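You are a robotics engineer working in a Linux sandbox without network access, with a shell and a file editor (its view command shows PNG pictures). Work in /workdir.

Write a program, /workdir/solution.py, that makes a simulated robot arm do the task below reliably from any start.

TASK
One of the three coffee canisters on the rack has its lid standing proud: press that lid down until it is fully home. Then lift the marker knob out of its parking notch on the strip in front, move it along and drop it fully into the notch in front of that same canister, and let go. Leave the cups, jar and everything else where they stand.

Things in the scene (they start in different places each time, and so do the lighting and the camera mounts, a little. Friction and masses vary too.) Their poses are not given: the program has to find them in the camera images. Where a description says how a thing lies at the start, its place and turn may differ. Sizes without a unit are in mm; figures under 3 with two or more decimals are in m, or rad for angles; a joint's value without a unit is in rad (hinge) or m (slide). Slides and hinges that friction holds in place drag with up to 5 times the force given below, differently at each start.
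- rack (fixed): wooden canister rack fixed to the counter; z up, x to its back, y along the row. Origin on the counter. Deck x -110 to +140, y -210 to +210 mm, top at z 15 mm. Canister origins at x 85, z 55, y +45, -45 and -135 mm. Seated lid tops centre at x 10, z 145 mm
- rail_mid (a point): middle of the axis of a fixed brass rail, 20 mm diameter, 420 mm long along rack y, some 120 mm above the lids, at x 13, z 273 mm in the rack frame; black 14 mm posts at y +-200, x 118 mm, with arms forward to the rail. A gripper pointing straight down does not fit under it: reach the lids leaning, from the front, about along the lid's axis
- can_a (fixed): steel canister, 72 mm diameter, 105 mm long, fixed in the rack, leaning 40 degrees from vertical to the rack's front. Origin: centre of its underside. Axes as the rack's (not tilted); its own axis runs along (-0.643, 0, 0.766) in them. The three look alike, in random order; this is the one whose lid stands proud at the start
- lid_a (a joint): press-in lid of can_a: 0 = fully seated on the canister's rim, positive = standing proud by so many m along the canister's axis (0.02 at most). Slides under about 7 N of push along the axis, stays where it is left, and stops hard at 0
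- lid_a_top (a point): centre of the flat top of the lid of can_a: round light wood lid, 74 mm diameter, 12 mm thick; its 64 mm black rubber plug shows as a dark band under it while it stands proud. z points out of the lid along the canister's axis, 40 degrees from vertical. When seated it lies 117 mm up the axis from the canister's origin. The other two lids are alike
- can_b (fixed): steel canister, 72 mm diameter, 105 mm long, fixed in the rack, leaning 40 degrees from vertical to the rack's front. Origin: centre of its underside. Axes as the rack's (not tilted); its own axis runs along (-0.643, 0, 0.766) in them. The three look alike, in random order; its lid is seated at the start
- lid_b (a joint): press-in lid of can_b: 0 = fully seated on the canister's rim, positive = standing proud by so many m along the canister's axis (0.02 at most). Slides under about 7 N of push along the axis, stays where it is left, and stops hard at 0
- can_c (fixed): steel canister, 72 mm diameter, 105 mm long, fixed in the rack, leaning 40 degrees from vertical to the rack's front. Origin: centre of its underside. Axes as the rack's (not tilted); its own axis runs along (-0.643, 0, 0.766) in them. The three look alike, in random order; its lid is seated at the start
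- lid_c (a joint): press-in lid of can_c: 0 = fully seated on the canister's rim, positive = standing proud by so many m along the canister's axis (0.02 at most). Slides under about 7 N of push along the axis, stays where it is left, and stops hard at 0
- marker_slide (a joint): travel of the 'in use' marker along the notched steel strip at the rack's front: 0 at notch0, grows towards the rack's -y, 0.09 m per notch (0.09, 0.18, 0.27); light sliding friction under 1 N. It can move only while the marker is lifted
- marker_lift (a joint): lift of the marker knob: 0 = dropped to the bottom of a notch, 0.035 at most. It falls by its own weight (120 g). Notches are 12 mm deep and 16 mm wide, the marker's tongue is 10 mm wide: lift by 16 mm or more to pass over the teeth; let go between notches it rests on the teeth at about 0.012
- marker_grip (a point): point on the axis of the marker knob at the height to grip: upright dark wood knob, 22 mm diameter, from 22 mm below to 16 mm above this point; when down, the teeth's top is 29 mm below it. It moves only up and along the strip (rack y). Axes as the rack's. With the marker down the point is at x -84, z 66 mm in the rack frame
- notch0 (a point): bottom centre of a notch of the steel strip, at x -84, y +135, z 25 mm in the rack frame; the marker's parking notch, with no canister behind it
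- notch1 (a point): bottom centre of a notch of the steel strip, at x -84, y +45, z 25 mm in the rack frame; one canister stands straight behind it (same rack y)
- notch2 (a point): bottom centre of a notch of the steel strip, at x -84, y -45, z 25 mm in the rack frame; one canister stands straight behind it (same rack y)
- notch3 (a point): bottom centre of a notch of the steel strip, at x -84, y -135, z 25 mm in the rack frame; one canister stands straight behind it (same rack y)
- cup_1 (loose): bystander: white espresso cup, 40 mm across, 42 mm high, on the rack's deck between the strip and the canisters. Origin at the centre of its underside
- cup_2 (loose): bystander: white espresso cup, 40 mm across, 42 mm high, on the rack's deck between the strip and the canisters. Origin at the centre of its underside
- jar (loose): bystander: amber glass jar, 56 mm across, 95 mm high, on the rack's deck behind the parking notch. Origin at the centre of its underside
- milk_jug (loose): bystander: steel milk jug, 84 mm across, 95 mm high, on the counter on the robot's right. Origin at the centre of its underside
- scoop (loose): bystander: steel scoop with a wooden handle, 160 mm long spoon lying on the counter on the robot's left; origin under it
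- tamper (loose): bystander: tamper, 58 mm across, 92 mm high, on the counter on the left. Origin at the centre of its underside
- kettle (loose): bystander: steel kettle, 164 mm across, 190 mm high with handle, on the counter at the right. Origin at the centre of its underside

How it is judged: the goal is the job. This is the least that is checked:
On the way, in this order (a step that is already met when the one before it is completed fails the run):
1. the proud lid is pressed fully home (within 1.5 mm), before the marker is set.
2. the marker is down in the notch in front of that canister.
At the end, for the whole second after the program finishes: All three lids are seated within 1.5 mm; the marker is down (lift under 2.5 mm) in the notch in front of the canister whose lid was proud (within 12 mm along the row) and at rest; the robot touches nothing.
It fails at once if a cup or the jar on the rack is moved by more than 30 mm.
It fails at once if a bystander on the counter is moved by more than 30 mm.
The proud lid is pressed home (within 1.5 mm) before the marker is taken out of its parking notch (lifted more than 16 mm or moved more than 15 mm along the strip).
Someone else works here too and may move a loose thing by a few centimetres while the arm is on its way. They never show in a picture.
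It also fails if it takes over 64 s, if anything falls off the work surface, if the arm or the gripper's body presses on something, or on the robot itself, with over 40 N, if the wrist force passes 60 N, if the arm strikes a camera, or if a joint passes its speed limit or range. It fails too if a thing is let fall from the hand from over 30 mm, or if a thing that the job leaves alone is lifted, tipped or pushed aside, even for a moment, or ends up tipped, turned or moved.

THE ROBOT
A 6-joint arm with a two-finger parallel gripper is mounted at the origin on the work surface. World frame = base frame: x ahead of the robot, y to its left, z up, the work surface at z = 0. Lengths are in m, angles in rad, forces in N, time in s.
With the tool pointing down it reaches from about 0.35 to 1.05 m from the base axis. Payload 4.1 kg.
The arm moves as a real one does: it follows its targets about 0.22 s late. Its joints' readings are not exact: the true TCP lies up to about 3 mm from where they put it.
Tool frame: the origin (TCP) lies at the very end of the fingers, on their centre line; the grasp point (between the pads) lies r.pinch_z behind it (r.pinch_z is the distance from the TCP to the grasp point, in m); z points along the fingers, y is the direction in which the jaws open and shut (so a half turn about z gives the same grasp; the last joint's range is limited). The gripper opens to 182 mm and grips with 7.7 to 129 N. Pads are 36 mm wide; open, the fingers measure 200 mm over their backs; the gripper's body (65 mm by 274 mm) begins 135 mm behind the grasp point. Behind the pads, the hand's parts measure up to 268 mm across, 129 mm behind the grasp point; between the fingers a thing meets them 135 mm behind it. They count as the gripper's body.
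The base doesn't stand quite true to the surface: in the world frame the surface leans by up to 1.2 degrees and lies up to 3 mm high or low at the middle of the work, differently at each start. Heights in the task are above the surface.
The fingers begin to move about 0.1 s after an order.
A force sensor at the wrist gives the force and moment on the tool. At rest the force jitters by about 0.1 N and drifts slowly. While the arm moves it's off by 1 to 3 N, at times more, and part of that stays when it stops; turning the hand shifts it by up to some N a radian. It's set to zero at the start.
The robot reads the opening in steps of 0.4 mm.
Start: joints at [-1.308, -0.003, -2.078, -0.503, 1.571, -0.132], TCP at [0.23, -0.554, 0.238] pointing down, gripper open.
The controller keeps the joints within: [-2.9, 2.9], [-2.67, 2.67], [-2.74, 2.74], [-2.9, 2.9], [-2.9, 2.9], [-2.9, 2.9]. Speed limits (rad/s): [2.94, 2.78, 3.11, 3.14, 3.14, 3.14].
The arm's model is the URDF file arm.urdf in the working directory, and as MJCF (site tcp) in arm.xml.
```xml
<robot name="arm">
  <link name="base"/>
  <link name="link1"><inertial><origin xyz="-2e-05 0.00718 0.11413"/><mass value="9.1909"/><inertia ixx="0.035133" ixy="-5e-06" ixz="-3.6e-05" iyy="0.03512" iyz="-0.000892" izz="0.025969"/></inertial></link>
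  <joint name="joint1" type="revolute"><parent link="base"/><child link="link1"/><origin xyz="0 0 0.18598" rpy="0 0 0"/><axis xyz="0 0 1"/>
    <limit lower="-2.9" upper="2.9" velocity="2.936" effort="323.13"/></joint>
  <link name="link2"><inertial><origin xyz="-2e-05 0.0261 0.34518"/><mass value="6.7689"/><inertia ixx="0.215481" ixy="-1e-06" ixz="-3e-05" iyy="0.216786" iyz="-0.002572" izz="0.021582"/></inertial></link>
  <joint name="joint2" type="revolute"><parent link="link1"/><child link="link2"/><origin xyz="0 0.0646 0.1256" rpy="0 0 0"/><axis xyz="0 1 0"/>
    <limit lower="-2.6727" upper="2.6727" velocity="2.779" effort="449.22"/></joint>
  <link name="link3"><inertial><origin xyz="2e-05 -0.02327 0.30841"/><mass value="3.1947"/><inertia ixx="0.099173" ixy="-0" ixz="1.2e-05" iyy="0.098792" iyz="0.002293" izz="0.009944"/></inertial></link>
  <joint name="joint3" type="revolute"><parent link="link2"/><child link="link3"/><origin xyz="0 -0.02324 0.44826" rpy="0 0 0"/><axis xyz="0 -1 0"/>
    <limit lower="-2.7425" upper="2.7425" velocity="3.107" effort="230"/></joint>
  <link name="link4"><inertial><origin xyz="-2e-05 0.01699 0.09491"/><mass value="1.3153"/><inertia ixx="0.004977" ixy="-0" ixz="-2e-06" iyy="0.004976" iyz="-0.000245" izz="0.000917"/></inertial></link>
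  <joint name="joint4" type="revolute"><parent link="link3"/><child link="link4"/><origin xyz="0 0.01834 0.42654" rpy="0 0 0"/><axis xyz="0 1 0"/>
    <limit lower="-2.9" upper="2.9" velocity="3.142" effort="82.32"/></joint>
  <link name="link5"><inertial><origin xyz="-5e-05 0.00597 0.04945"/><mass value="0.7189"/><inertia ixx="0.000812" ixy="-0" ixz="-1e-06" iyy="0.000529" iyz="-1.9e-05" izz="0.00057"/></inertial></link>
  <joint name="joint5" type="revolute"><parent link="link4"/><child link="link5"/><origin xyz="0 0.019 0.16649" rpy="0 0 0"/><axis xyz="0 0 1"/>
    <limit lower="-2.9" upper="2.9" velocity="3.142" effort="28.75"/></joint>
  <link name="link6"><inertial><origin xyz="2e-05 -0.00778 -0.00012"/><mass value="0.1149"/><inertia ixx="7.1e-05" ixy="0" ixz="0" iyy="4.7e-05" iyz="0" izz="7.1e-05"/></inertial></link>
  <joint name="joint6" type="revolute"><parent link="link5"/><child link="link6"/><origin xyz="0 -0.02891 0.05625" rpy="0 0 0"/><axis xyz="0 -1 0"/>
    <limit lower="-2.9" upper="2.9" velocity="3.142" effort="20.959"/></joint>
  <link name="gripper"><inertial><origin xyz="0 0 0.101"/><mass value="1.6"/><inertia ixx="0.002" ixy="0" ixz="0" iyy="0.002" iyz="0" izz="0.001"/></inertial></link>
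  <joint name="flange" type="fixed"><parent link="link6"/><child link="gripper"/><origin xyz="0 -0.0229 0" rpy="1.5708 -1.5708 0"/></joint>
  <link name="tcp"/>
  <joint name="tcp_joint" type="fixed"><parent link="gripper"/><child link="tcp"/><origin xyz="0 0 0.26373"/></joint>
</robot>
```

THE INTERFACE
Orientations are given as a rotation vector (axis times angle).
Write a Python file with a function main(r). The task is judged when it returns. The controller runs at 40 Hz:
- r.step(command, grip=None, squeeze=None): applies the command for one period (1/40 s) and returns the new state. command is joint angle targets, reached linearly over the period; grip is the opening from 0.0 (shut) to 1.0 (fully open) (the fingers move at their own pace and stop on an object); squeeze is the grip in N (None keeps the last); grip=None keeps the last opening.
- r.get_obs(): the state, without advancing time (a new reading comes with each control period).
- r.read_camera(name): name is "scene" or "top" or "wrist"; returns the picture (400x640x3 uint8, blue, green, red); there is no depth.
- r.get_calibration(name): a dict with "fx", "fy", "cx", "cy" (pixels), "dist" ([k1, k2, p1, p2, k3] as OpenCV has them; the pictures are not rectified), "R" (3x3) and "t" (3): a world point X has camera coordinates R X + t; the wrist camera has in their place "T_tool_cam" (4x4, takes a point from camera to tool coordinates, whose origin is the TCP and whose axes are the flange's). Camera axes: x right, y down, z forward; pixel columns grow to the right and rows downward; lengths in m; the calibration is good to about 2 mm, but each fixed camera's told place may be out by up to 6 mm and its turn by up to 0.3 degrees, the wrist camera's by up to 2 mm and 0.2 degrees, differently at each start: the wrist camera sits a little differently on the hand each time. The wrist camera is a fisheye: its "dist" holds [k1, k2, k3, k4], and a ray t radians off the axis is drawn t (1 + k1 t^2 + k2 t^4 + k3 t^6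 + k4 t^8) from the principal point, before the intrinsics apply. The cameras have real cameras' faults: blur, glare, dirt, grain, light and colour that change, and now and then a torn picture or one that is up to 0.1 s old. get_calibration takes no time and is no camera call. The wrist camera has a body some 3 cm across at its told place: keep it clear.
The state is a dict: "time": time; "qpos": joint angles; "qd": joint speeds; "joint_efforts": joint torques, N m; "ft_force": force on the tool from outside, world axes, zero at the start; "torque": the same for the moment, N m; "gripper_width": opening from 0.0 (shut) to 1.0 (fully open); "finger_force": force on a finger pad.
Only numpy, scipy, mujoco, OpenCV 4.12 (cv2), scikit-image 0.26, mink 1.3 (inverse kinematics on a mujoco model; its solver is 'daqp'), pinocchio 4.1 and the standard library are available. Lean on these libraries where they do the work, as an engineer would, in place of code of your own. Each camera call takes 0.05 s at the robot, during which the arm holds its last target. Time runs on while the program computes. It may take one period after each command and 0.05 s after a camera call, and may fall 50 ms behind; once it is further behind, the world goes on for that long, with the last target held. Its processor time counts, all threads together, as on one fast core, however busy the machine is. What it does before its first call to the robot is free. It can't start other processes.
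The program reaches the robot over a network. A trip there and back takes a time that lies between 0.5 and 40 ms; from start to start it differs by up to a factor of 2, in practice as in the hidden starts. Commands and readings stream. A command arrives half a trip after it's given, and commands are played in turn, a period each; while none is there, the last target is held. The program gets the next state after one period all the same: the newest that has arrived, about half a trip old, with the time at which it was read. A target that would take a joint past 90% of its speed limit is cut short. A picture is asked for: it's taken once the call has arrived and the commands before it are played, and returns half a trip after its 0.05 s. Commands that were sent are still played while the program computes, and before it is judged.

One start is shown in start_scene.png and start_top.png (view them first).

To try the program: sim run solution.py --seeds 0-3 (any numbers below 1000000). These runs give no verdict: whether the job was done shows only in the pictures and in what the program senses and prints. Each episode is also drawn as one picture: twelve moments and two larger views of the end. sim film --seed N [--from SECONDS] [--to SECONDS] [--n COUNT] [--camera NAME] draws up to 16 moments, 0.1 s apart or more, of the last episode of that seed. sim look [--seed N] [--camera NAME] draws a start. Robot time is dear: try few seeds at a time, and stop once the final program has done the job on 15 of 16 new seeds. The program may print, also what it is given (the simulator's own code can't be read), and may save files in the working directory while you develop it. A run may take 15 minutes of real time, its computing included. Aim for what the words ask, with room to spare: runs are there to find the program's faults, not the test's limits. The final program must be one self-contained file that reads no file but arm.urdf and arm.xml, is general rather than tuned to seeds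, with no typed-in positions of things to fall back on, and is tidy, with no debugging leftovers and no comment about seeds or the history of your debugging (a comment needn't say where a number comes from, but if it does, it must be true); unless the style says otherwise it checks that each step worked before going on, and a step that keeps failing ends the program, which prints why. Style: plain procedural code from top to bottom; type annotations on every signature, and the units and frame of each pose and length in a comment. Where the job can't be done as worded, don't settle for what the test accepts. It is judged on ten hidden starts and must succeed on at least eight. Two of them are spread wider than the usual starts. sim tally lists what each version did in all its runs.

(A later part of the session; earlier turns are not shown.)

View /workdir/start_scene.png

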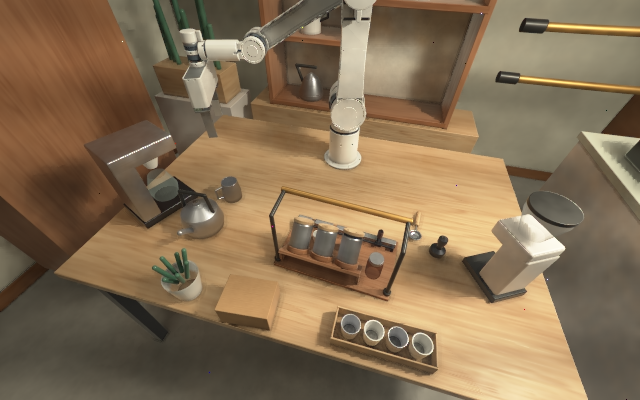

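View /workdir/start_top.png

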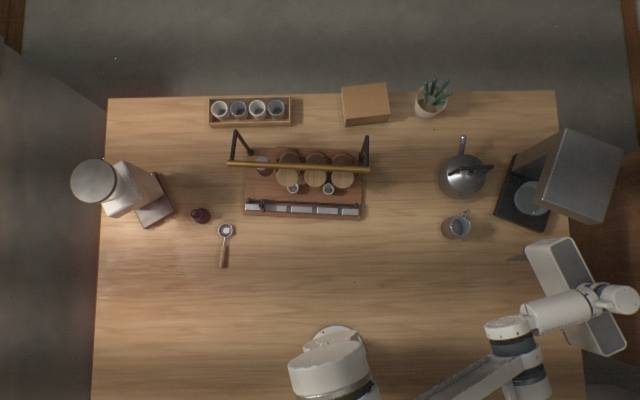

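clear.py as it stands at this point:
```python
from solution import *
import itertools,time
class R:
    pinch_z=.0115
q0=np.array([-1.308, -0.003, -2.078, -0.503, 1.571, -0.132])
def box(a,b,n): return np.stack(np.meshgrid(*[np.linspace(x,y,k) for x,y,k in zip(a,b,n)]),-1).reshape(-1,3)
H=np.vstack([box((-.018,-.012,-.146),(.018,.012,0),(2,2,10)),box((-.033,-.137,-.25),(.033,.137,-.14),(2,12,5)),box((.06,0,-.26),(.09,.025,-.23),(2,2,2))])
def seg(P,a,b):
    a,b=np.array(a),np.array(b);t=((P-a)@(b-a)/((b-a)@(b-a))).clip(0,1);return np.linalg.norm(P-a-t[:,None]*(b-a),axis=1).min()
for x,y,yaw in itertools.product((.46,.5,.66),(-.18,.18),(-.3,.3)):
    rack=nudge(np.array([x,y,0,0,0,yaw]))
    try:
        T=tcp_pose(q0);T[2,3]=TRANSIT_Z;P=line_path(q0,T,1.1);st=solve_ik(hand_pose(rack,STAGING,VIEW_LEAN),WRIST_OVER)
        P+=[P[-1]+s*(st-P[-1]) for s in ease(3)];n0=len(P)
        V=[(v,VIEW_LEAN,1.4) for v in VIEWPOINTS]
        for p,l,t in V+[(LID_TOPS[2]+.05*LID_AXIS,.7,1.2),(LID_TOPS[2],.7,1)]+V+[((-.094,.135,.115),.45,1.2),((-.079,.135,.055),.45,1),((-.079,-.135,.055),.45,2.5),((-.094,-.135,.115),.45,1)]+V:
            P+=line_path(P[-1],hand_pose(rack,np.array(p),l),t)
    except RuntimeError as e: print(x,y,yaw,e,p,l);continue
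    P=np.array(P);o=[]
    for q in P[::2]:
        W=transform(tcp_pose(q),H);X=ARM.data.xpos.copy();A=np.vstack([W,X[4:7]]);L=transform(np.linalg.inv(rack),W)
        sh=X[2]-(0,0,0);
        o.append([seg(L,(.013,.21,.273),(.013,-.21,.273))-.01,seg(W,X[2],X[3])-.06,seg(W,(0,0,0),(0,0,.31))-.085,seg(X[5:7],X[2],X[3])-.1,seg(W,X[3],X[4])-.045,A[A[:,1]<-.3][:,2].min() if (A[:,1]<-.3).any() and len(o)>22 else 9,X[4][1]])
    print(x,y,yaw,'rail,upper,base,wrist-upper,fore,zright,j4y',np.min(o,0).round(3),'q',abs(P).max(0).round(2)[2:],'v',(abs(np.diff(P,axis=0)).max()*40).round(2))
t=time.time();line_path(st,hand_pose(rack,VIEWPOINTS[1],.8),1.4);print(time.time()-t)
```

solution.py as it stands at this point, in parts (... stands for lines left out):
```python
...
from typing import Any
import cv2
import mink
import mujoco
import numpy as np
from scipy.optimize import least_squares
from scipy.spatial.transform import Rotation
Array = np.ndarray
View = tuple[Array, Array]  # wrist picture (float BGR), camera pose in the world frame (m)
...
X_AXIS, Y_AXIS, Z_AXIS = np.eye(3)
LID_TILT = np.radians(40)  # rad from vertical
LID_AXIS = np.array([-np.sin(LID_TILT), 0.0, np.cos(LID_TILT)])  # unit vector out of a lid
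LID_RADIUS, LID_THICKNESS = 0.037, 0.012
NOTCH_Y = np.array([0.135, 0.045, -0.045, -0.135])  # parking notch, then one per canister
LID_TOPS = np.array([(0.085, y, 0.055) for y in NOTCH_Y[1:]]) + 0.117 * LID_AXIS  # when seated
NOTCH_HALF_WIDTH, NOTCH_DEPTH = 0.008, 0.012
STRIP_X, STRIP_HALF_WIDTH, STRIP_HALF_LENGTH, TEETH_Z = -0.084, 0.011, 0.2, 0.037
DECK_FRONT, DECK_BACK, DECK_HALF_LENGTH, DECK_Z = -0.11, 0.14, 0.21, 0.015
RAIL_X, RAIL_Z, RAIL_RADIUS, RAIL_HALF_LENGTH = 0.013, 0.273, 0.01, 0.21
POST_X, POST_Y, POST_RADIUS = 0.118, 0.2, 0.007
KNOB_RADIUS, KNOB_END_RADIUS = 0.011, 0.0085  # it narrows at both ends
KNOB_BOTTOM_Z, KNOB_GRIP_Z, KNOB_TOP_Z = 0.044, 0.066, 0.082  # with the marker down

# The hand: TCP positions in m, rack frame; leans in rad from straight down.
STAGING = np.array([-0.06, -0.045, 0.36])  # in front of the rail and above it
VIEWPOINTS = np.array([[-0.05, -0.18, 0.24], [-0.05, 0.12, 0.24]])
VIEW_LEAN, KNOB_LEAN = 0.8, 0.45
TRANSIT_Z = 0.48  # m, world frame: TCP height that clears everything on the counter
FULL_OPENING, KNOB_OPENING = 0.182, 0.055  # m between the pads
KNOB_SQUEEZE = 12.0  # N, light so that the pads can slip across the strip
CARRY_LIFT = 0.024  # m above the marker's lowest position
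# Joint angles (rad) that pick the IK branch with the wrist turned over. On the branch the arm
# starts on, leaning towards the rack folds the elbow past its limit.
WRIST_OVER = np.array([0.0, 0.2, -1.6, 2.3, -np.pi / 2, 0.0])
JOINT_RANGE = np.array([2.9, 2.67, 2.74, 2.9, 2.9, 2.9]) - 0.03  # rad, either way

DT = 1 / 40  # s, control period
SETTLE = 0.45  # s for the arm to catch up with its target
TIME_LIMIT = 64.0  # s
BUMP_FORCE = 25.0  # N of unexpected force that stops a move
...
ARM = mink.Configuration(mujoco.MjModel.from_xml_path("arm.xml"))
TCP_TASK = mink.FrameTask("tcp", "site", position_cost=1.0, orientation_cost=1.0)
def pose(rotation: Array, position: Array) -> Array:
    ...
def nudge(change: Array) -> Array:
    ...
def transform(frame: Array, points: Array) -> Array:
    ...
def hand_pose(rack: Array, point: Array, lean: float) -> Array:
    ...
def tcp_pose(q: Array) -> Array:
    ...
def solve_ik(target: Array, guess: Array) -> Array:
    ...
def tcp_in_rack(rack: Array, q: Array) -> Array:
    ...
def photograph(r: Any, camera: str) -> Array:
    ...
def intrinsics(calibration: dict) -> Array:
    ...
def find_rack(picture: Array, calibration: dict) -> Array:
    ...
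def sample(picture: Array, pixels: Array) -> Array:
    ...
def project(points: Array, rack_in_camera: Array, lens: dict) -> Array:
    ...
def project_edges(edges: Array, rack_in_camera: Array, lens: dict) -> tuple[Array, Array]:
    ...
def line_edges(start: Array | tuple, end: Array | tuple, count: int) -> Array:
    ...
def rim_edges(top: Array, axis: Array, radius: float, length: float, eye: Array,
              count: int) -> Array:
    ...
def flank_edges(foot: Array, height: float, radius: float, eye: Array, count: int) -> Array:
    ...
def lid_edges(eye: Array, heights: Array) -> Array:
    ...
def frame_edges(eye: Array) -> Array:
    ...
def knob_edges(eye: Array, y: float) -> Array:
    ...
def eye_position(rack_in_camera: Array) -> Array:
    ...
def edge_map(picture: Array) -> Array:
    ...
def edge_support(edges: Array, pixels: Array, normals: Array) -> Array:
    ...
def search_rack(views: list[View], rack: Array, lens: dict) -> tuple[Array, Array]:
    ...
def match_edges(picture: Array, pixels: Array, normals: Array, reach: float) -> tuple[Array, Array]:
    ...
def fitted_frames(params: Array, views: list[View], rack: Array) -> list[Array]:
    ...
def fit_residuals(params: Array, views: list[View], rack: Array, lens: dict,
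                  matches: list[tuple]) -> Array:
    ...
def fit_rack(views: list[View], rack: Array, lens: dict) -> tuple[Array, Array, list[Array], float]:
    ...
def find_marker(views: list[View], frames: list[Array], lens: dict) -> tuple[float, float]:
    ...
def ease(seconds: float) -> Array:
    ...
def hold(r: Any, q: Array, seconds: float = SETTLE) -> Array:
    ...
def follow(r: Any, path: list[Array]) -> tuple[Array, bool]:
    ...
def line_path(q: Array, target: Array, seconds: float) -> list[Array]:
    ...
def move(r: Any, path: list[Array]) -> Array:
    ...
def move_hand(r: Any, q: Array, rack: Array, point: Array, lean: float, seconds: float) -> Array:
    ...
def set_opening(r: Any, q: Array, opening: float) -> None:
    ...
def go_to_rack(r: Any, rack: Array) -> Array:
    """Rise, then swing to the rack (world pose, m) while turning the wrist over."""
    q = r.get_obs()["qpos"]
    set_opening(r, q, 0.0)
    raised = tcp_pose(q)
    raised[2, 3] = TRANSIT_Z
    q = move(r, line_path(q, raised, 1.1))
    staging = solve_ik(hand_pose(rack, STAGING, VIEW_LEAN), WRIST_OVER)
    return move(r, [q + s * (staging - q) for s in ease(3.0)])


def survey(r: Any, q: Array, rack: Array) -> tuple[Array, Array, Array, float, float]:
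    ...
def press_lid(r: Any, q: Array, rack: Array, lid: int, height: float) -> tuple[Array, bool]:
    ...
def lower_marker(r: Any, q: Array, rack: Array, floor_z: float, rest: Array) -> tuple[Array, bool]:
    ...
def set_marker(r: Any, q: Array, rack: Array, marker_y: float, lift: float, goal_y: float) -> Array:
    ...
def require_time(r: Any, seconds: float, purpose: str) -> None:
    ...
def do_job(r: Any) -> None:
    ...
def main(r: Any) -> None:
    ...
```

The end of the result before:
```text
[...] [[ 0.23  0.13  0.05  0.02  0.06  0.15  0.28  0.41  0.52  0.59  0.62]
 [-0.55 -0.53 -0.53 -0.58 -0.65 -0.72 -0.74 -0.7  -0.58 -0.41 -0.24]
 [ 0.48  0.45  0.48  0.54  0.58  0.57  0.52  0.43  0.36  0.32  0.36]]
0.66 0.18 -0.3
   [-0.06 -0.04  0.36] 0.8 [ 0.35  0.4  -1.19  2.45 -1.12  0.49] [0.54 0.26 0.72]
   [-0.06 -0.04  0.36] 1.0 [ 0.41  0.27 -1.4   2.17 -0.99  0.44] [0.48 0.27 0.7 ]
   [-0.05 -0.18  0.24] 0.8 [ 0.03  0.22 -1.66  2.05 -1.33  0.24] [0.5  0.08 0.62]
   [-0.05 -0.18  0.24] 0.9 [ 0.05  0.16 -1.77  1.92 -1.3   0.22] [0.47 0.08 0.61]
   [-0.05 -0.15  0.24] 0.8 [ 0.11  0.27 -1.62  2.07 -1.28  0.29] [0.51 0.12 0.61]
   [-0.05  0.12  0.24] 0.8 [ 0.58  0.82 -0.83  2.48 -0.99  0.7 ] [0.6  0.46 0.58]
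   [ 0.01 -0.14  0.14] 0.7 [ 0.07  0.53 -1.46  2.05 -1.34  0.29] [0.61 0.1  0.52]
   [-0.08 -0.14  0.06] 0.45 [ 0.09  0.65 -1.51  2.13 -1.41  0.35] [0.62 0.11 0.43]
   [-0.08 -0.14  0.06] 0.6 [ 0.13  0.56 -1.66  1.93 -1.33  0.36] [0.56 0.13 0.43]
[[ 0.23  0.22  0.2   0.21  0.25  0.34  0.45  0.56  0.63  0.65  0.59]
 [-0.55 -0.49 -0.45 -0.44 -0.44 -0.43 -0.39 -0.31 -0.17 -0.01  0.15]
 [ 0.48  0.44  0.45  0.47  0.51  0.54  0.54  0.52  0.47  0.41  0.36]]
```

```bash
cd /workdir; cat > t10.py <<'E'
from solution import *
import pickle
D=pickle.load(open('d/s_1799213605159.pkl','rb'))
a=cv2.resize(D['top'][0][0][110:270,470:640],None,fx=5,fy=5,interpolation=cv2.INTER_CUBIC)
b=cv2.resize(D['scene'][0][0][90:250,70:240],None,fx=5,fy=5,interpolation=cv2.INTER_CUBIC)
cv2.imwrite('m.png',np.hstack([a,b]))
E
python3 t10.py
```

View /workdir/m.png

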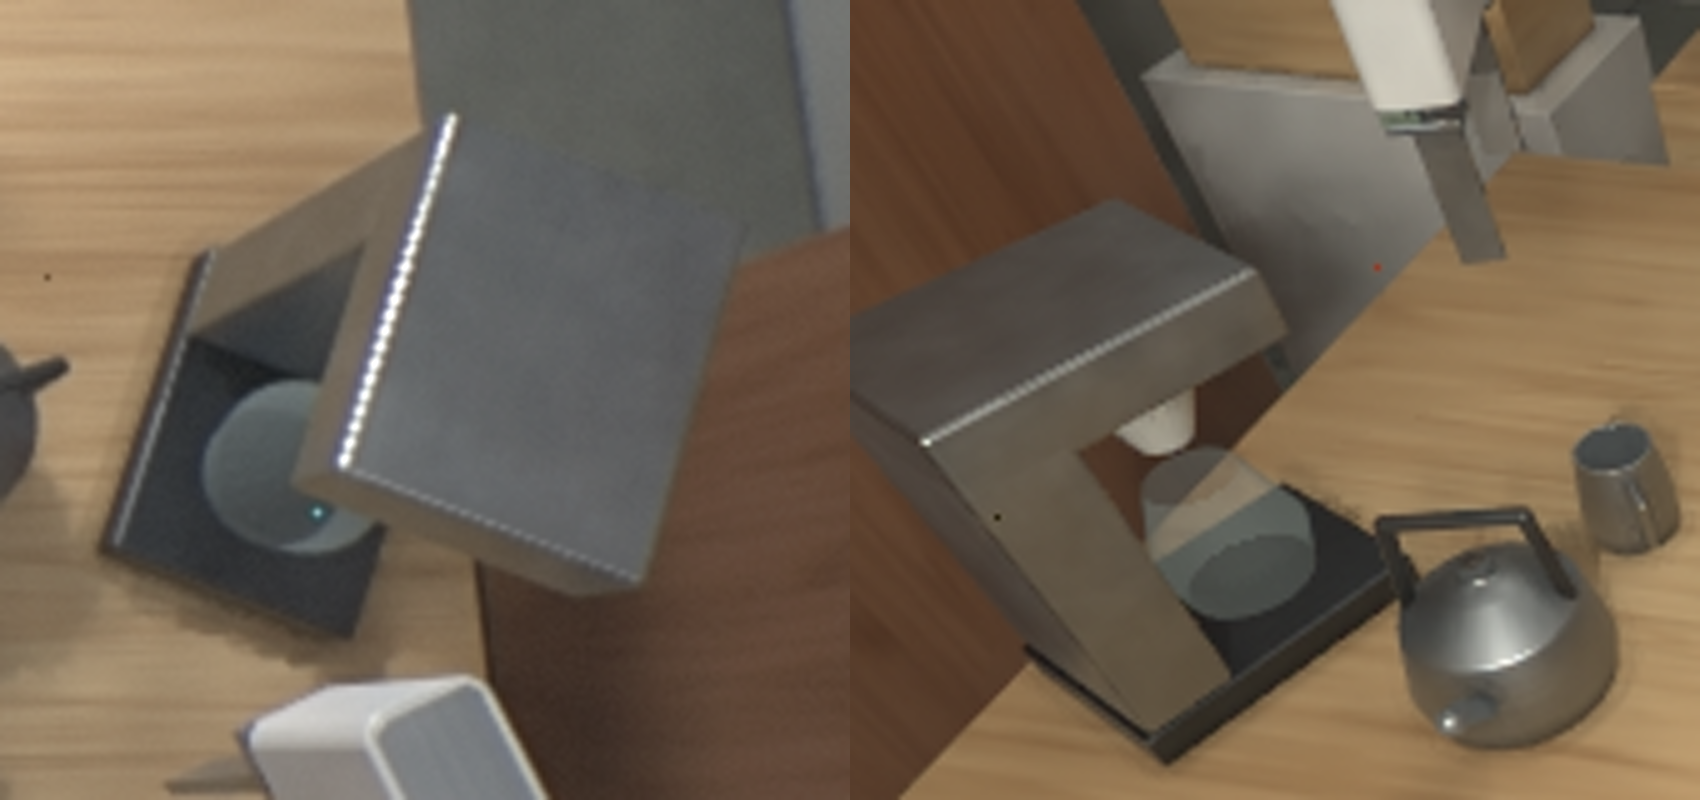

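```bash
cd /workdir; cat >> t10.py <<'E'
def ray(c,p):
    c=D[c][1];u=cv2.undistortPoints(np.array([[p]],float),intrinsics(c),c['dist'])[0,0];return np.c_[c['R'],c['t']],u
for p,s in [((343,465),(1253,270)),((452,117),(927,442)),((640,582),(1115,200))]:
    P1,u1=ray('top',(470+p[0]/5,110+p[1]/5));P2,u2=ray('scene',(70+(s[0]-850)/5,90+s[1]/5))
    X=cv2.triangulatePoints(P1,P2,u1,u2)[:,0];print(X[:3]/X[3])
E
python3 t10.py
```

```text
[ 0.48632687 -0.57460652  0.31820257]
[ 0.69027968 -0.66130574  0.31232023]
[ 0.41747794 -0.73507679  0.31790648]
```

```bash
cd /workdir; python3 - <<'E'
s=open('solution.py').read()
s=s.replace('''    staging = solve_ik(hand_pose(rack, STAGING, VIEW_LEAN), WRIST_OVER)
    return move(r, [q + s * (staging - q) for s in ease(3.0)])''','''    q = move(r, [q + s * (WRIST_OVER - q) for s in ease(2.8)])
    return move_hand(r, q, rack, STAGING, STAGING_LEAN, 1.2)''')
s=s.replace('''# Joint angles (rad) that pick the IK branch with the wrist turned over. On the branch the arm
# starts on, leaning towards the rack folds the elbow past its limit.
WRIST_OVER = np.array([0.0, 0.2, -1.6, 2.3, -np.pi / 2, 0.0])''','''# Joint angles (rad) with the wrist turned over and the hand high in front of the base. With the
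# wrist as it is at the start, leaning towards the rack would fold the elbow past its limit.
WRIST_OVER = np.array([-0.15, -0.1, -1.6, 2.25, -np.pi / 2, 0.0])''')
s=s.replace("VIEW_LEAN, KNOB_LEAN = 0.8, 0.45","STAGING_LEAN, VIEW_LEAN, KNOB_LEAN = 0.9, 0.8, 0.42").replace("[-0.05, -0.18, 0.24]","[-0.05, -0.17, 0.24]")
open('solution.py','w').write(s)
s=open('clear.py').read()
s=s.replace("st=solve_ik(hand_pose(rack,STAGING,VIEW_LEAN),WRIST_OVER)","st=WRIST_OVER").replace("for p,l,t in V+","for p,l,t in [(STAGING,.9,1.2)]+V+").replace("ease(3)","ease(2.8)").replace(".45,",".42,").replace("(.46,.5,.66),(-.18,.18),(-.3,.3)","(.46,.65),(-.17,.18),(-.28,.28)")
s+="\nprint(np.array([tcp_pose(q)[:3,3] for q in P[44:156:8]]).T.round(2))"
open('clear.py','w').write(s)
E
python3 clear.py; cat solution.py wrap.py > dev.py; sim run dev.py --seeds 1,4,5
```

```text
0.46 -0.17 -0.28 rail,upper,base,wrist-upper,fore,zright,j4y [ 0.042  0.112  0.111  0.129  0.088  0.133 -0.453] q [2.08 2.31 2.24 0.87] v 2.1
0.46 -0.17 0.28 rail,upper,base,wrist-upper,fore,zright,j4y [ 0.042  0.029  0.079  0.082  0.059  0.048 -0.624] q [2.08 2.71 2.47 1.53] v 2.71
0.46 0.18 -0.28 rail,upper,base,wrist-upper,fore,zright,j4y [ 0.042  0.082  0.074  0.097  0.078  0.444 -0.344] q [2.09 2.44 1.57 0.99] v 2.1
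0.46 0.18 0.28 rail,upper,base,wrist-upper,fore,zright,j4y [ 0.042  0.114  0.113  0.131  0.108  0.444 -0.344] q [2.08 2.25 2.14 0.67] v 2.1
0.65 -0.17 -0.28 rail,upper,base,wrist-upper,fore,zright,j4y [ 0.042  0.206  0.236  0.205  0.126  0.133 -0.394] q [2.08 2.33 1.96 0.42] v 2.1
0.65 -0.17 0.28 rail,upper,base,wrist-upper,fore,zright,j4y [ 0.042  0.17   0.236  0.163  0.061  0.048 -0.583] q [2.08 2.73 2.36 1.04] v 2.1
0.65 0.18 -0.28 rail,upper,base,wrist-upper,fore,zright,j4y [ 0.042  0.178  0.236  0.17   0.088  0.444 -0.344] q [2.08 2.69 1.57 0.77] v 2.1
0.65 0.18 0.28 rail,upper,base,wrist-upper,fore,zright,j4y [ 0.042  0.206  0.236  0.205  0.123  0.444 -0.344] q [2.08 2.35 1.99 0.45] v 2.1
0.006722927093505859
[[ 0.23  0.23  0.22  0.19  0.15  0.11  0.12  0.22  0.36  0.49  0.54  0.54
   0.53  0.52]
 [-0.55 -0.55 -0.54 -0.51 -0.47 -0.46 -0.48 -0.5  -0.46 -0.36 -0.22 -0.1
  -0.03 -0.  ]
 [ 0.48  0.48  0.47  0.46  0.46  0.49  0.55  0.6   0.59  0.54  0.49  0.45
   0.43  0.43]]
seed 1: ran (38.9 s, 1.57 s of it while the program computed)
  peaks (forces smoothed over 0.04 s; joint_speed as a share of its limit): {'wrist_N': 31.55, 'joint_speed': 0.66}
  printed:
       fit [519.3 125.8  -3.1] [9.7 0.8 1.4] 0.81 10.2
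    Lids stand [ 8.6 -0.3  0.3] mm proud.
    Pressed lid 1: 23 N at +3.2 mm from the seat as seen.
       fit [519.3 125.7  -3.3] [-0.7  0.1  0.9] 0.82 22.0
    Lids stand [-0.4  0.4  1.2] mm proud.
       fit [519.1 125.9  -3.1] [-1.2 -0.2 -0. ] 0.82 37.4
    Marker seen -1.5 mm from its notch, -3 mm up.
    Done: lid 1 is home and the marker is in notch 1.
    d/r_512_138.pkl
seed 4: ran (38.45 s, 1.61 s of it while the program computed)
  peaks (forces smoothed over 0.04 s; joint_speed as a share of its limit): {'wrist_N': 28.98, 'joint_speed': 0.66}
  printed:
       fit [599.2 -35.2  -2.3] [ 6.7 -1.2  0.5] 0.82 10.2
    Lids stand [ 7.1 -0.9  0.9] mm proud.
    Pressed lid 1: 24 N at +4.1 mm from the seat as seen.
       fit [599.2 -35.4  -1.9] [-1.3 -1.3  0.5] 0.8 21.4
    Lids stand [-0.   0.   1.8] mm proud.
       fit [598.9 -35.3  -1.9] [-1.4 -1.5  0.7] 0.81 37.0
    Marker seen -1.5 mm from its notch, -1 mm up.
    Done: lid 1 is home and the marker is in notch 1.
    d/r_592_-37.pkl
seed 5: ran (39.27 s, 1.59 s of it while the program computed)
  peaks (forces smoothed over 0.04 s; joint_speed as a share of its limit): {'wrist_N': 29.13, 'joint_speed': 0.66}
  printed:
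       fit [591.  143.8  -4.2] [ 1.  11.6  2.1] 0.79 10.2
    Lids stand [-0.5 10.   0.5] mm proud.
    Pressed lid 2: 24 N at +5.1 mm from the seat as seen.
       fit [591.2 143.8  -4.1] [1.5 0.8 2. ] 0.79 22.0
    Lids stand [ 0.4 -0.4  0.9] mm proud.
       fit [591.1 143.9  -4. ] [1.7 0.9 2.4] 0.77 37.8
    Marker seen +1.5 mm from its notch, -1 mm up.
    Done: lid 2 is home and the marker is in notch 2.
    d/r_592_142.pkl
seed 1 drawn, picture: /workdir/pics/film_8_1.png
seed 4 drawn, picture: /workdir/pics/film_8_4.png
seed 5 drawn, picture: /workdir/pics/film_8_5.png
3 run
```

```bash
cd /workdir; cat > lg.py <<'E'
from solution import *
import pickle,sys
np.set_printoptions(precision=1,suppress=True,linewidth=190,formatter={'float':lambda x:'%6.1f'%x})
def show(f,verbose):
    D=pickle.load(open(f,'rb'));rack=D['fits'][0][3][0];R=rack[:3,:3].T
    L=[(tcp_in_rack(rack,o['qpos'])-LID_TOPS[0])@LID_AXIS*1e3 for t,q,o in D['log'] if t=='press_lid'];F=np.array([R@o['ft_force']@LID_AXIS for t,q,o in D['log'] if t=='press_lid'])
    F-=F[88:94].mean();i=np.argmax(F[94:]>4)+94;j=F.argmax();sl=np.median(F[i:j]);k=j-np.argmax(F[:j+1][::-1]<sl+1)
    print(f,'touch %.1f seat %.1f travel %.1f slide %.1f peak %.1f'%(L[i],L[k],L[i]-L[k],sl,F[j]),'h',D['fits'][0][3][1]*1e3)
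    rack=D['fits'][1][3][0];S=[x for x in D['log'] if 'marker' in x[0]];f0=np.mean([o['ft_force'] for _,_,o in S[98:103]],0)
    if verbose:
      for t,q,o in S[100::8]: print('  %12s %.1f'%(t,o['time']),tcp_in_rack(rack,q)*1e3,tcp_in_rack(rack,o['qpos'])*1e3,R@(o['ft_force']-f0),'%.1f'%(o['gripper_width']*182))
    H=[(t,q,o) for t,q,o in S[103:] if abs(o['gripper_width']*182-22)<3];FF=np.array([R@(o['ft_force']-f0) for _,_,o in H]);P=np.array([tcp_in_rack(rack,o['qpos']) for _,_,o in H])*1e3
    Lw=np.array([t=='lower_marker' for t,_,_ in H]);i0=Lw.argmax()
    print('    held |F|max',abs(FF).max(0),'end',P[-1],FF[-1],'carry zmin %.1f'%P[(P[:,1]<128)&~Lw&(np.arange(len(P))<i0),2].min(),'lower y',P[Lw,1].min().round(1),P[Lw,1].max().round(1))
for f in sys.argv[2:]: show(f,int(sys.argv[1]))
E
python3 lg.py 1 d/r_*
```

View /workdir/pics/film_8_5.png

```text
d/r_512_138.pkl touch 14.0 seat 3.4 travel 10.6 slide 11.2 peak 31.8 h [   9.7    0.8    1.4]
    set_marker 24.6 [ -79.3  133.5   55.5] [ -79.1  133.6   56.2] [   0.1   -0.1    0.2] 55.1
    set_marker 24.8 [ -79.3  133.5   55.5] [ -79.2  133.6   55.8] [   0.2    0.0    0.2] 53.3
    set_marker 25.0 [ -79.3  133.5   55.5] [ -79.3  134.0   55.6] [   0.6    1.4    3.0] 21.5
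    set_marker 25.2 [ -79.3  133.5   55.5] [ -79.3  134.0   55.6] [   0.4    1.7    3.1] 21.5
    set_marker 25.4 [ -79.3  133.5   55.5] [ -79.3  134.0   55.6] [   0.4    1.7    2.7] 21.5
    set_marker 25.6 [ -79.3  133.5   58.0] [ -79.3  134.0   55.6] [   0.4    1.9    3.1] 21.5
    set_marker 25.8 [ -79.3  133.5   66.3] [ -79.3  134.0   55.6] [   0.3    1.9    3.0] 21.5
    set_marker 26.0 [ -79.3  133.5   75.4] [ -80.1  133.9   59.1] [  18.2    6.2   -5.1] 21.5
    set_marker 26.2 [ -79.3  133.5   79.4] [ -80.3  133.7   68.0] [  16.4    0.7   -1.2] 21.5
    set_marker 26.4 [ -79.3  133.5   79.5] [ -80.4  133.7   72.9] [  15.0   -0.1   -1.3] 21.5
    set_marker 26.6 [ -79.3  133.5   79.5] [ -80.4  133.7   73.9] [  15.3    0.1   -1.6] 21.5
    set_marker 26.8 [ -79.3  133.4   79.5] [ -80.4  133.7   74.1] [  15.7   -0.1   -1.1] 21.5
    set_marker 27.0 [ -79.3  128.8   79.5] [ -80.3  133.3   74.2] [  12.8    1.3   -1.3] 21.5
    set_marker 27.2 [ -79.3  114.9   79.5] [ -79.3  129.3   75.8] [  -3.4    1.2   -2.0] 21.5
    set_marker 27.4 [ -79.3   93.6   79.5] [ -80.0  116.8   78.8] [   6.4    1.8   -1.1] 21.5
    set_marker 27.6 [ -79.3   71.0   79.5] [ -79.8   97.1   79.8] [   3.9    1.7   -0.8] 21.5
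    set_marker 27.8 [ -79.3   53.8   79.5] [ -79.9   75.1   79.8] [   3.3    1.0   -1.1] 21.5
    set_marker 28.0 [ -79.3   45.9   79.5] [ -79.8   57.2   79.6] [   2.5    0.3   -0.8] 21.5
    set_marker 28.2 [ -79.3   45.0   79.5] [ -79.7   47.7   79.5] [   1.3    0.9   -1.3] 21.5
    set_marker 28.4 [ -79.3   45.0   79.5] [ -79.7   45.5   79.4] [   0.2    0.7   -1.3] 21.5
    set_marker 28.6 [ -79.3   45.0   79.5] [ -79.6   45.3   79.4] [  -0.7    0.5   -1.2] 21.5
  lower_marker 28.8 [ -79.3   45.0   77.5] [ -79.5   45.2   79.3] [  -1.9    0.5   -1.2] 21.5
  lower_marker 29.0 [ -79.3   45.0   75.5] [ -79.4   45.1   78.7] [  -4.2    1.2   -1.1] 21.5
  lower_marker 29.2 [ -79.3   45.0   73.5] [ -79.2   45.0   77.9] [  -6.6    1.1   -1.4] 21.5
  lower_marker 29.4 [ -79.3   45.0   71.5] [ -79.2   45.0   76.5] [  -7.6    1.3   -1.3] 21.5
  lower_marker 29.6 [ -79.3   45.0   69.5] [ -79.2   45.0   74.4] [  -7.2    0.9   -0.9] 21.5
  lower_marker 29.8 [ -79.3   45.0   67.5] [ -79.2   45.0   72.4] [  -7.8    0.9   -1.3] 21.5
  lower_marker 30.0 [ -79.3   45.0   65.5] [ -79.2   45.0   70.4] [  -7.4    1.1   -0.8] 21.5
  lower_marker 30.2 [ -79.3   45.0   63.5] [ -79.2   45.0   68.4] [  -7.5    1.3   -1.6] 21.5
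  lower_marker 30.4 [ -79.3   45.0   61.5] [ -79.2   45.0   66.4] [  -7.3    1.3   -1.1] 21.5
  lower_marker 30.6 [ -79.3   45.0   59.5] [ -79.2   45.0   64.4] [  -7.4    1.4   -0.9] 21.5
  lower_marker 30.8 [ -79.3   45.0   57.5] [ -79.2   45.0   62.4] [  -7.7    0.8   -0.8] 21.5
  lower_marker 31.0 [ -79.3   45.0   55.5] [ -79.1   45.0   60.4] [  -7.6    0.8   -1.2] 21.5
  lower_marker 31.2 [ -79.3   45.0   53.5] [ -79.1   45.0   58.4] [  -7.6    1.2   -1.3] 21.5
  lower_marker 31.4 [ -79.1   45.0   57.4] [ -79.2   45.1   56.4] [  -6.9    0.5   -1.6] 21.5
  lower_marker 31.6 [ -79.1   45.0   57.4] [ -79.2   45.0   56.4] [  -6.1    0.5   -1.1] 21.5
    set_marker 31.8 [ -79.1   45.0   57.4] [ -79.1   45.0   56.4] [  -0.3   -0.2    0.2] 31.7
    set_marker 32.0 [ -79.1   45.0   57.4] [ -79.1   45.0   56.4] [  -0.5   -0.2    0.2] 54.4
    set_marker 32.2 [ -79.1   45.0   57.4] [ -78.8   45.0   56.9] [  -0.5   -0.1    0.2] 55.1
    set_marker 32.4 [ -80.2   45.0   61.8] [ -78.7   45.0   57.1] [  -0.4    0.1    0.1] 55.1
    set_marker 32.6 [ -85.8   45.0   83.9] [ -80.6   45.0   61.3] [  -0.1   -0.2   -0.6] 55.1
    set_marker 32.8 [ -92.1   45.0  109.0] [ -87.5   45.1   79.4] [   0.4    0.3   -0.1] 55.1
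    set_marker 33.0 [ -94.1   45.0  117.4] [ -91.8   45.2  103.5] [  -1.0    0.6    1.2] 55.1
    held |F|max [  18.2    6.2    5.1] end [ -79.0   45.0   56.5] [   1.9   -0.1    0.9] carry zmin 76.6 lower y 45.0 45.3
d/r_592_-37.pkl touch 12.4 seat 4.3 travel 8.2 slide 11.4 peak 29.4 h [   6.7   -1.2    0.5]
    set_marker 24.0 [ -79.3  133.5   55.5] [ -78.0  133.9   56.8] [   0.1    0.2    0.1] 55.1
    set_marker 24.2 [ -79.3  133.5   55.5] [ -78.0  133.9   56.4] [  -0.2   -0.1    0.2] 53.3
    set_marker 24.4 [ -79.3  133.5   55.5] [ -79.0  133.7   55.7] [   3.7   -0.3    3.1] 21.5
    set_marker 24.6 [ -79.3  133.5   55.5] [ -79.0  133.7   55.7] [   3.5   -0.1    3.4] 21.5
    set_marker 24.8 [ -79.3  133.5   55.5] [ -79.0  133.7   55.7] [   3.6   -0.3    3.4] 21.5
    set_marker 25.0 [ -79.3  133.5   58.0] [ -79.0  133.7   55.7] [   3.7   -0.2    3.3] 21.5
    set_marker 25.2 [ -79.3  133.5   66.3] [ -79.0  133.7   55.7] [   3.5   -0.4    3.0] 21.5
    set_marker 25.4 [ -79.3  133.5   75.4] [ -79.7  133.4   58.8] [  20.0    1.6   -1.9] 21.5
    set_marker 25.6 [ -79.3  133.5   79.4] [ -79.9  133.3   67.2] [  20.4    1.3   -1.3] 21.5
    set_marker 25.8 [ -79.3  133.5   79.5] [ -79.9  133.3   72.1] [  20.0    1.6   -1.1] 21.5
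    set_marker 26.0 [ -79.3  133.5   79.5] [ -80.0  133.3   73.1] [  20.1    1.6   -1.2] 21.5
    set_marker 26.2 [ -79.3  133.4   79.5] [ -80.0  133.3   73.3] [  20.2    1.7   -1.0] 21.5
    set_marker 26.4 [ -79.3  128.8   79.5] [ -79.9  133.3   73.5] [  18.9    2.6   -1.4] 21.5
    set_marker 26.6 [ -79.3  114.9   79.5] [ -78.8  129.8   75.2] [   0.3    2.2   -0.6] 21.5
    set_marker 26.8 [ -79.3   93.6   79.5] [ -79.7  116.8   78.1] [  14.1    1.9   -1.1] 21.5
    set_marker 27.0 [ -79.3   71.0   79.5] [ -79.6   97.5   78.7] [  11.6    1.8   -1.0] 21.5
    set_marker 27.2 [ -79.3   53.8   79.5] [ -79.6   75.7   78.7] [  11.6    1.6   -1.2] 21.5
    set_marker 27.4 [ -79.3   45.9   79.5] [ -79.6   57.6   78.8] [  11.9    1.5   -1.7] 21.5
    set_marker 27.6 [ -79.3   45.0   79.5] [ -79.7   47.6   78.8] [  12.2    1.1   -1.3] 21.5
    set_marker 27.8 [ -79.3   45.0   79.5] [ -79.7   44.9   78.8] [  12.2    1.2   -0.8] 21.5
    set_marker 28.0 [ -79.3   45.0   79.5] [ -79.7   44.5   78.8] [  12.1    1.5   -1.2] 21.5
  lower_marker 28.2 [ -79.3   45.0   77.5] [ -79.6   44.4   78.7] [  11.5    1.3   -1.1] 21.5
  lower_marker 28.4 [ -79.3   45.0   75.5] [ -79.5   44.4   78.1] [  10.5    1.2   -0.7] 21.5
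  lower_marker 28.6 [ -79.3   45.0   73.5] [ -79.4   44.4   77.4] [   8.4    1.0   -1.0] 21.5
  lower_marker 28.8 [ -79.3   45.0   71.5] [ -79.3   44.5   76.6] [   6.7    1.0   -1.2] 21.5
  lower_marker 29.0 [ -79.3   45.0   69.5] [ -79.3   44.5   75.1] [   6.2    1.3   -1.2] 21.5
  lower_marker 29.2 [ -79.3   45.0   67.5] [ -79.3   44.5   73.0] [   6.3    0.8   -1.4] 21.5
  lower_marker 29.4 [ -79.3   45.0   65.5] [ -79.3   44.5   71.0] [   6.3    0.7   -1.3] 21.5
  lower_marker 29.6 [ -79.3   45.0   63.5] [ -79.3   44.5   69.0] [   6.1    0.7   -1.0] 21.5
  lower_marker 29.8 [ -79.3   45.0   61.5] [ -79.3   44.5   67.0] [   6.4    0.6   -1.3] 21.5
  lower_marker 30.0 [ -79.3   45.0   59.5] [ -79.3   44.5   65.0] [   6.4   -0.0   -0.9] 21.5
  lower_marker 30.2 [ -79.3   45.0   57.5] [ -79.3   44.5   63.0] [   6.3    0.4   -1.1] 21.5
  lower_marker 30.4 [ -79.3   45.0   55.5] [ -79.3   44.5   61.0] [   6.5    0.2   -1.7] 21.5
  lower_marker 30.6 [ -79.3   45.0   53.5] [ -79.3   44.6   59.0] [   6.1    0.1   -1.3] 21.5
  lower_marker 30.8 [ -79.3   44.6   57.3] [ -79.3   44.6   57.0] [   6.0   -0.3   -1.1] 21.5
  lower_marker 31.0 [ -79.3   44.6   57.3] [ -79.3   44.6   56.3] [   7.1   -0.1   -1.4] 21.5
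    set_marker 31.2 [ -79.3   44.6   57.3] [ -79.3   44.6   56.3] [   6.9   -0.1   -1.4] 21.5
    set_marker 31.4 [ -79.3   44.6   57.3] [ -79.5   44.6   56.3] [   0.2   -0.0   -0.1] 52.5
    set_marker 31.6 [ -79.3   44.6   57.3] [ -79.5   44.6   56.3] [   0.1    0.0   -0.4] 55.1
    set_marker 31.8 [ -79.5   44.6   58.2] [ -79.9   44.5   56.4] [  -0.1   -0.4    0.2] 55.1
    set_marker 32.0 [ -83.4   44.6   73.8] [ -80.3   44.5   58.5] [   0.2    0.2   -0.5] 55.1
    set_marker 32.2 [ -90.2   44.6  100.7] [ -83.5   44.1   71.7] [   0.2   -0.4   -0.8] 55.1
    set_marker 32.4 [ -94.0   44.6  116.3] [ -89.5   43.5   95.6] [  -0.2    0.0    0.0] 55.1
    held |F|max [  22.2    2.7    3.5] end [ -79.5   44.6   56.3] [  -1.7   -0.8   -0.9] carry zmin 75.6 lower y 44.4 44.6
d/r_592_142.pkl touch 15.9 seat 5.3 travel 10.6 slide 11.5 peak 29.1 h [   1.0   11.6    2.1]
    set_marker 24.6 [ -79.3  133.5   55.5] [ -78.2  134.3   56.9] [   0.1   -0.1   -0.1] 55.1
    set_marker 24.8 [ -79.3  133.5   55.5] [ -78.7  133.9   56.1] [   0.4    0.1   -0.1] 53.3
    set_marker 25.0 [ -79.3  133.5   55.5] [ -79.3  133.6   55.6] [   0.1    0.4    1.0] 21.5
    set_marker 25.2 [ -79.3  133.5   55.5] [ -79.3  133.6   55.6] [   0.3    0.4    1.0] 21.5
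    set_marker 25.4 [ -79.3  133.5   55.5] [ -79.3  133.6   55.6] [   0.3    0.3    0.9] 21.5
    set_marker 25.6 [ -79.3  133.5   58.0] [ -79.3  133.6   55.6] [   0.0    0.3    1.1] 21.5
    set_marker 25.8 [ -79.3  133.5   66.3] [ -79.3  133.6   55.6] [   0.3    0.2    1.3] 21.5
    set_marker 26.0 [ -79.3  133.5   75.4] [ -80.1  132.9   58.7] [  17.3    1.6   -1.0] 21.5
    set_marker 26.2 [ -79.3  133.5   79.4] [ -80.1  131.9   67.4] [  13.6    1.2   -0.8] 21.5
    set_marker 26.4 [ -79.3  133.5   79.5] [ -80.2  131.9   72.2] [  13.3    1.4   -1.0] 21.5
    set_marker 26.6 [ -79.3  133.5   79.5] [ -80.2  131.8   73.3] [  13.2    1.4   -0.9] 21.5
    set_marker 26.8 [ -79.3  133.4   79.5] [ -80.2  131.8   73.4] [  13.2    1.2   -0.7] 21.5
    set_marker 27.0 [ -79.3  129.6   79.5] [ -80.1  131.7   73.6] [  11.3    1.4   -1.0] 21.5
    set_marker 27.2 [ -79.3  116.8   79.5] [ -79.3  130.8   75.9] [  -3.5    2.5   -1.2] 21.5
    set_marker 27.4 [ -79.3   93.8   79.5] [ -79.8  118.0   79.5] [   4.1    2.4   -1.3] 21.5
    set_marker 27.6 [ -79.3   63.2   79.5] [ -79.7   97.2   79.6] [   2.5    1.7   -0.7] 21.5
    set_marker 27.8 [ -79.3   29.5   79.5] [ -79.6   68.3   79.7] [   1.8    1.8   -1.6] 21.5
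    set_marker 28.0 [ -79.3   -1.8   79.5] [ -79.6   35.7   79.9] [   2.0    1.3   -0.5] 21.5
    set_marker 28.2 [ -79.3  -25.9   79.5] [ -79.6    4.3   80.0] [   3.3    1.9   -0.5] 21.5
    set_marker 28.4 [ -79.3  -40.1   79.5] [ -79.6  -21.1   80.0] [   3.5    0.6   -1.0] 21.5
    set_marker 28.6 [ -79.3  -44.8   79.5] [ -79.5  -36.9   79.6] [   1.5    0.6   -1.4] 21.5
    set_marker 28.8 [ -79.3  -45.0   79.5] [ -79.5  -43.4   79.4] [   1.5    0.8   -1.2] 21.5
    set_marker 29.0 [ -79.3  -45.0   79.5] [ -79.4  -44.5   79.4] [   1.0    1.4   -1.2] 21.5
  lower_marker 29.2 [ -79.3  -45.0   79.0] [ -79.4  -44.7   79.4] [   0.9    1.3   -1.4] 21.5
  lower_marker 29.4 [ -79.3  -45.0   77.0] [ -79.4  -44.9   79.2] [  -0.3    1.1   -1.2] 21.5
  lower_marker 29.6 [ -79.3  -45.0   75.0] [ -79.2  -44.9   78.6] [  -2.7    1.0   -1.0] 21.5
  lower_marker 29.8 [ -79.3  -45.0   73.0] [ -79.0  -44.8   77.6] [  -5.7    0.4   -0.8] 21.5
  lower_marker 30.0 [ -79.3  -45.0   71.0] [ -79.0  -44.9   74.9] [  -4.7    1.0   -0.9] 21.5
  lower_marker 30.2 [ -79.3  -45.0   69.0] [ -79.1  -44.9   71.9] [  -3.7    1.4   -0.8] 21.5
  lower_marker 30.4 [ -79.3  -45.0   67.0] [ -79.1  -45.0   69.5] [  -3.0    1.5   -0.9] 21.5
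  lower_marker 30.6 [ -79.3  -45.0   65.0] [ -79.1  -45.0   67.4] [  -2.7    1.4   -0.9] 21.5
  lower_marker 30.8 [ -79.3  -45.0   63.0] [ -79.1  -45.1   65.4] [  -2.3    0.9   -0.7] 21.5
  lower_marker 31.0 [ -79.3  -45.0   61.0] [ -79.1  -45.1   63.4] [  -1.3    1.2   -0.9] 21.5
  lower_marker 31.2 [ -79.3  -45.0   59.0] [ -79.1  -45.2   61.4] [  -1.5    1.0   -0.9] 21.5
  lower_marker 31.4 [ -79.3  -45.0   57.0] [ -79.1  -45.2   59.4] [  -1.3    1.3   -0.9] 21.5
  lower_marker 31.6 [ -79.3  -45.0   55.0] [ -79.1  -45.2   57.4] [  -0.8    0.9   -1.1] 21.5
  lower_marker 31.8 [ -79.1  -45.2   57.4] [ -79.1  -45.3   56.3] [   0.1    1.2   -0.7] 21.5
    set_marker 32.0 [ -79.1  -45.2   57.4] [ -79.1  -45.3   56.3] [   0.2    0.9   -0.9] 21.5
    set_marker 32.2 [ -79.1  -45.2   57.4] [ -79.1  -45.3   56.3] [  -0.0   -0.0    0.4] 50.6
    set_marker 32.4 [ -79.1  -45.2   57.4] [ -79.1  -45.3   56.3] [  -0.0   -0.2   -0.1] 54.8
    set_marker 32.6 [ -79.2  -45.2   57.8] [ -79.1  -45.3   56.3] [  -0.1   -0.2    0.2] 55.1
    set_marker 32.8 [ -82.5  -45.2   70.9] [ -79.4  -45.3   56.7] [   0.4   -0.3   -0.7] 55.1
    set_marker 33.0 [ -89.2  -45.3   97.7] [ -82.5  -45.6   68.7] [  -0.0    0.1   -0.4] 55.1
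    set_marker 33.2 [ -93.7  -45.2  115.6] [ -88.3  -46.1   92.8] [   0.2    0.3    0.5] 55.1
    held |F|max [  17.5    2.7    2.2] end [ -79.1  -45.3   56.3] [  -0.1   -0.3    0.4] carry zmin 77.6 lower y -45.3 -44.7
```

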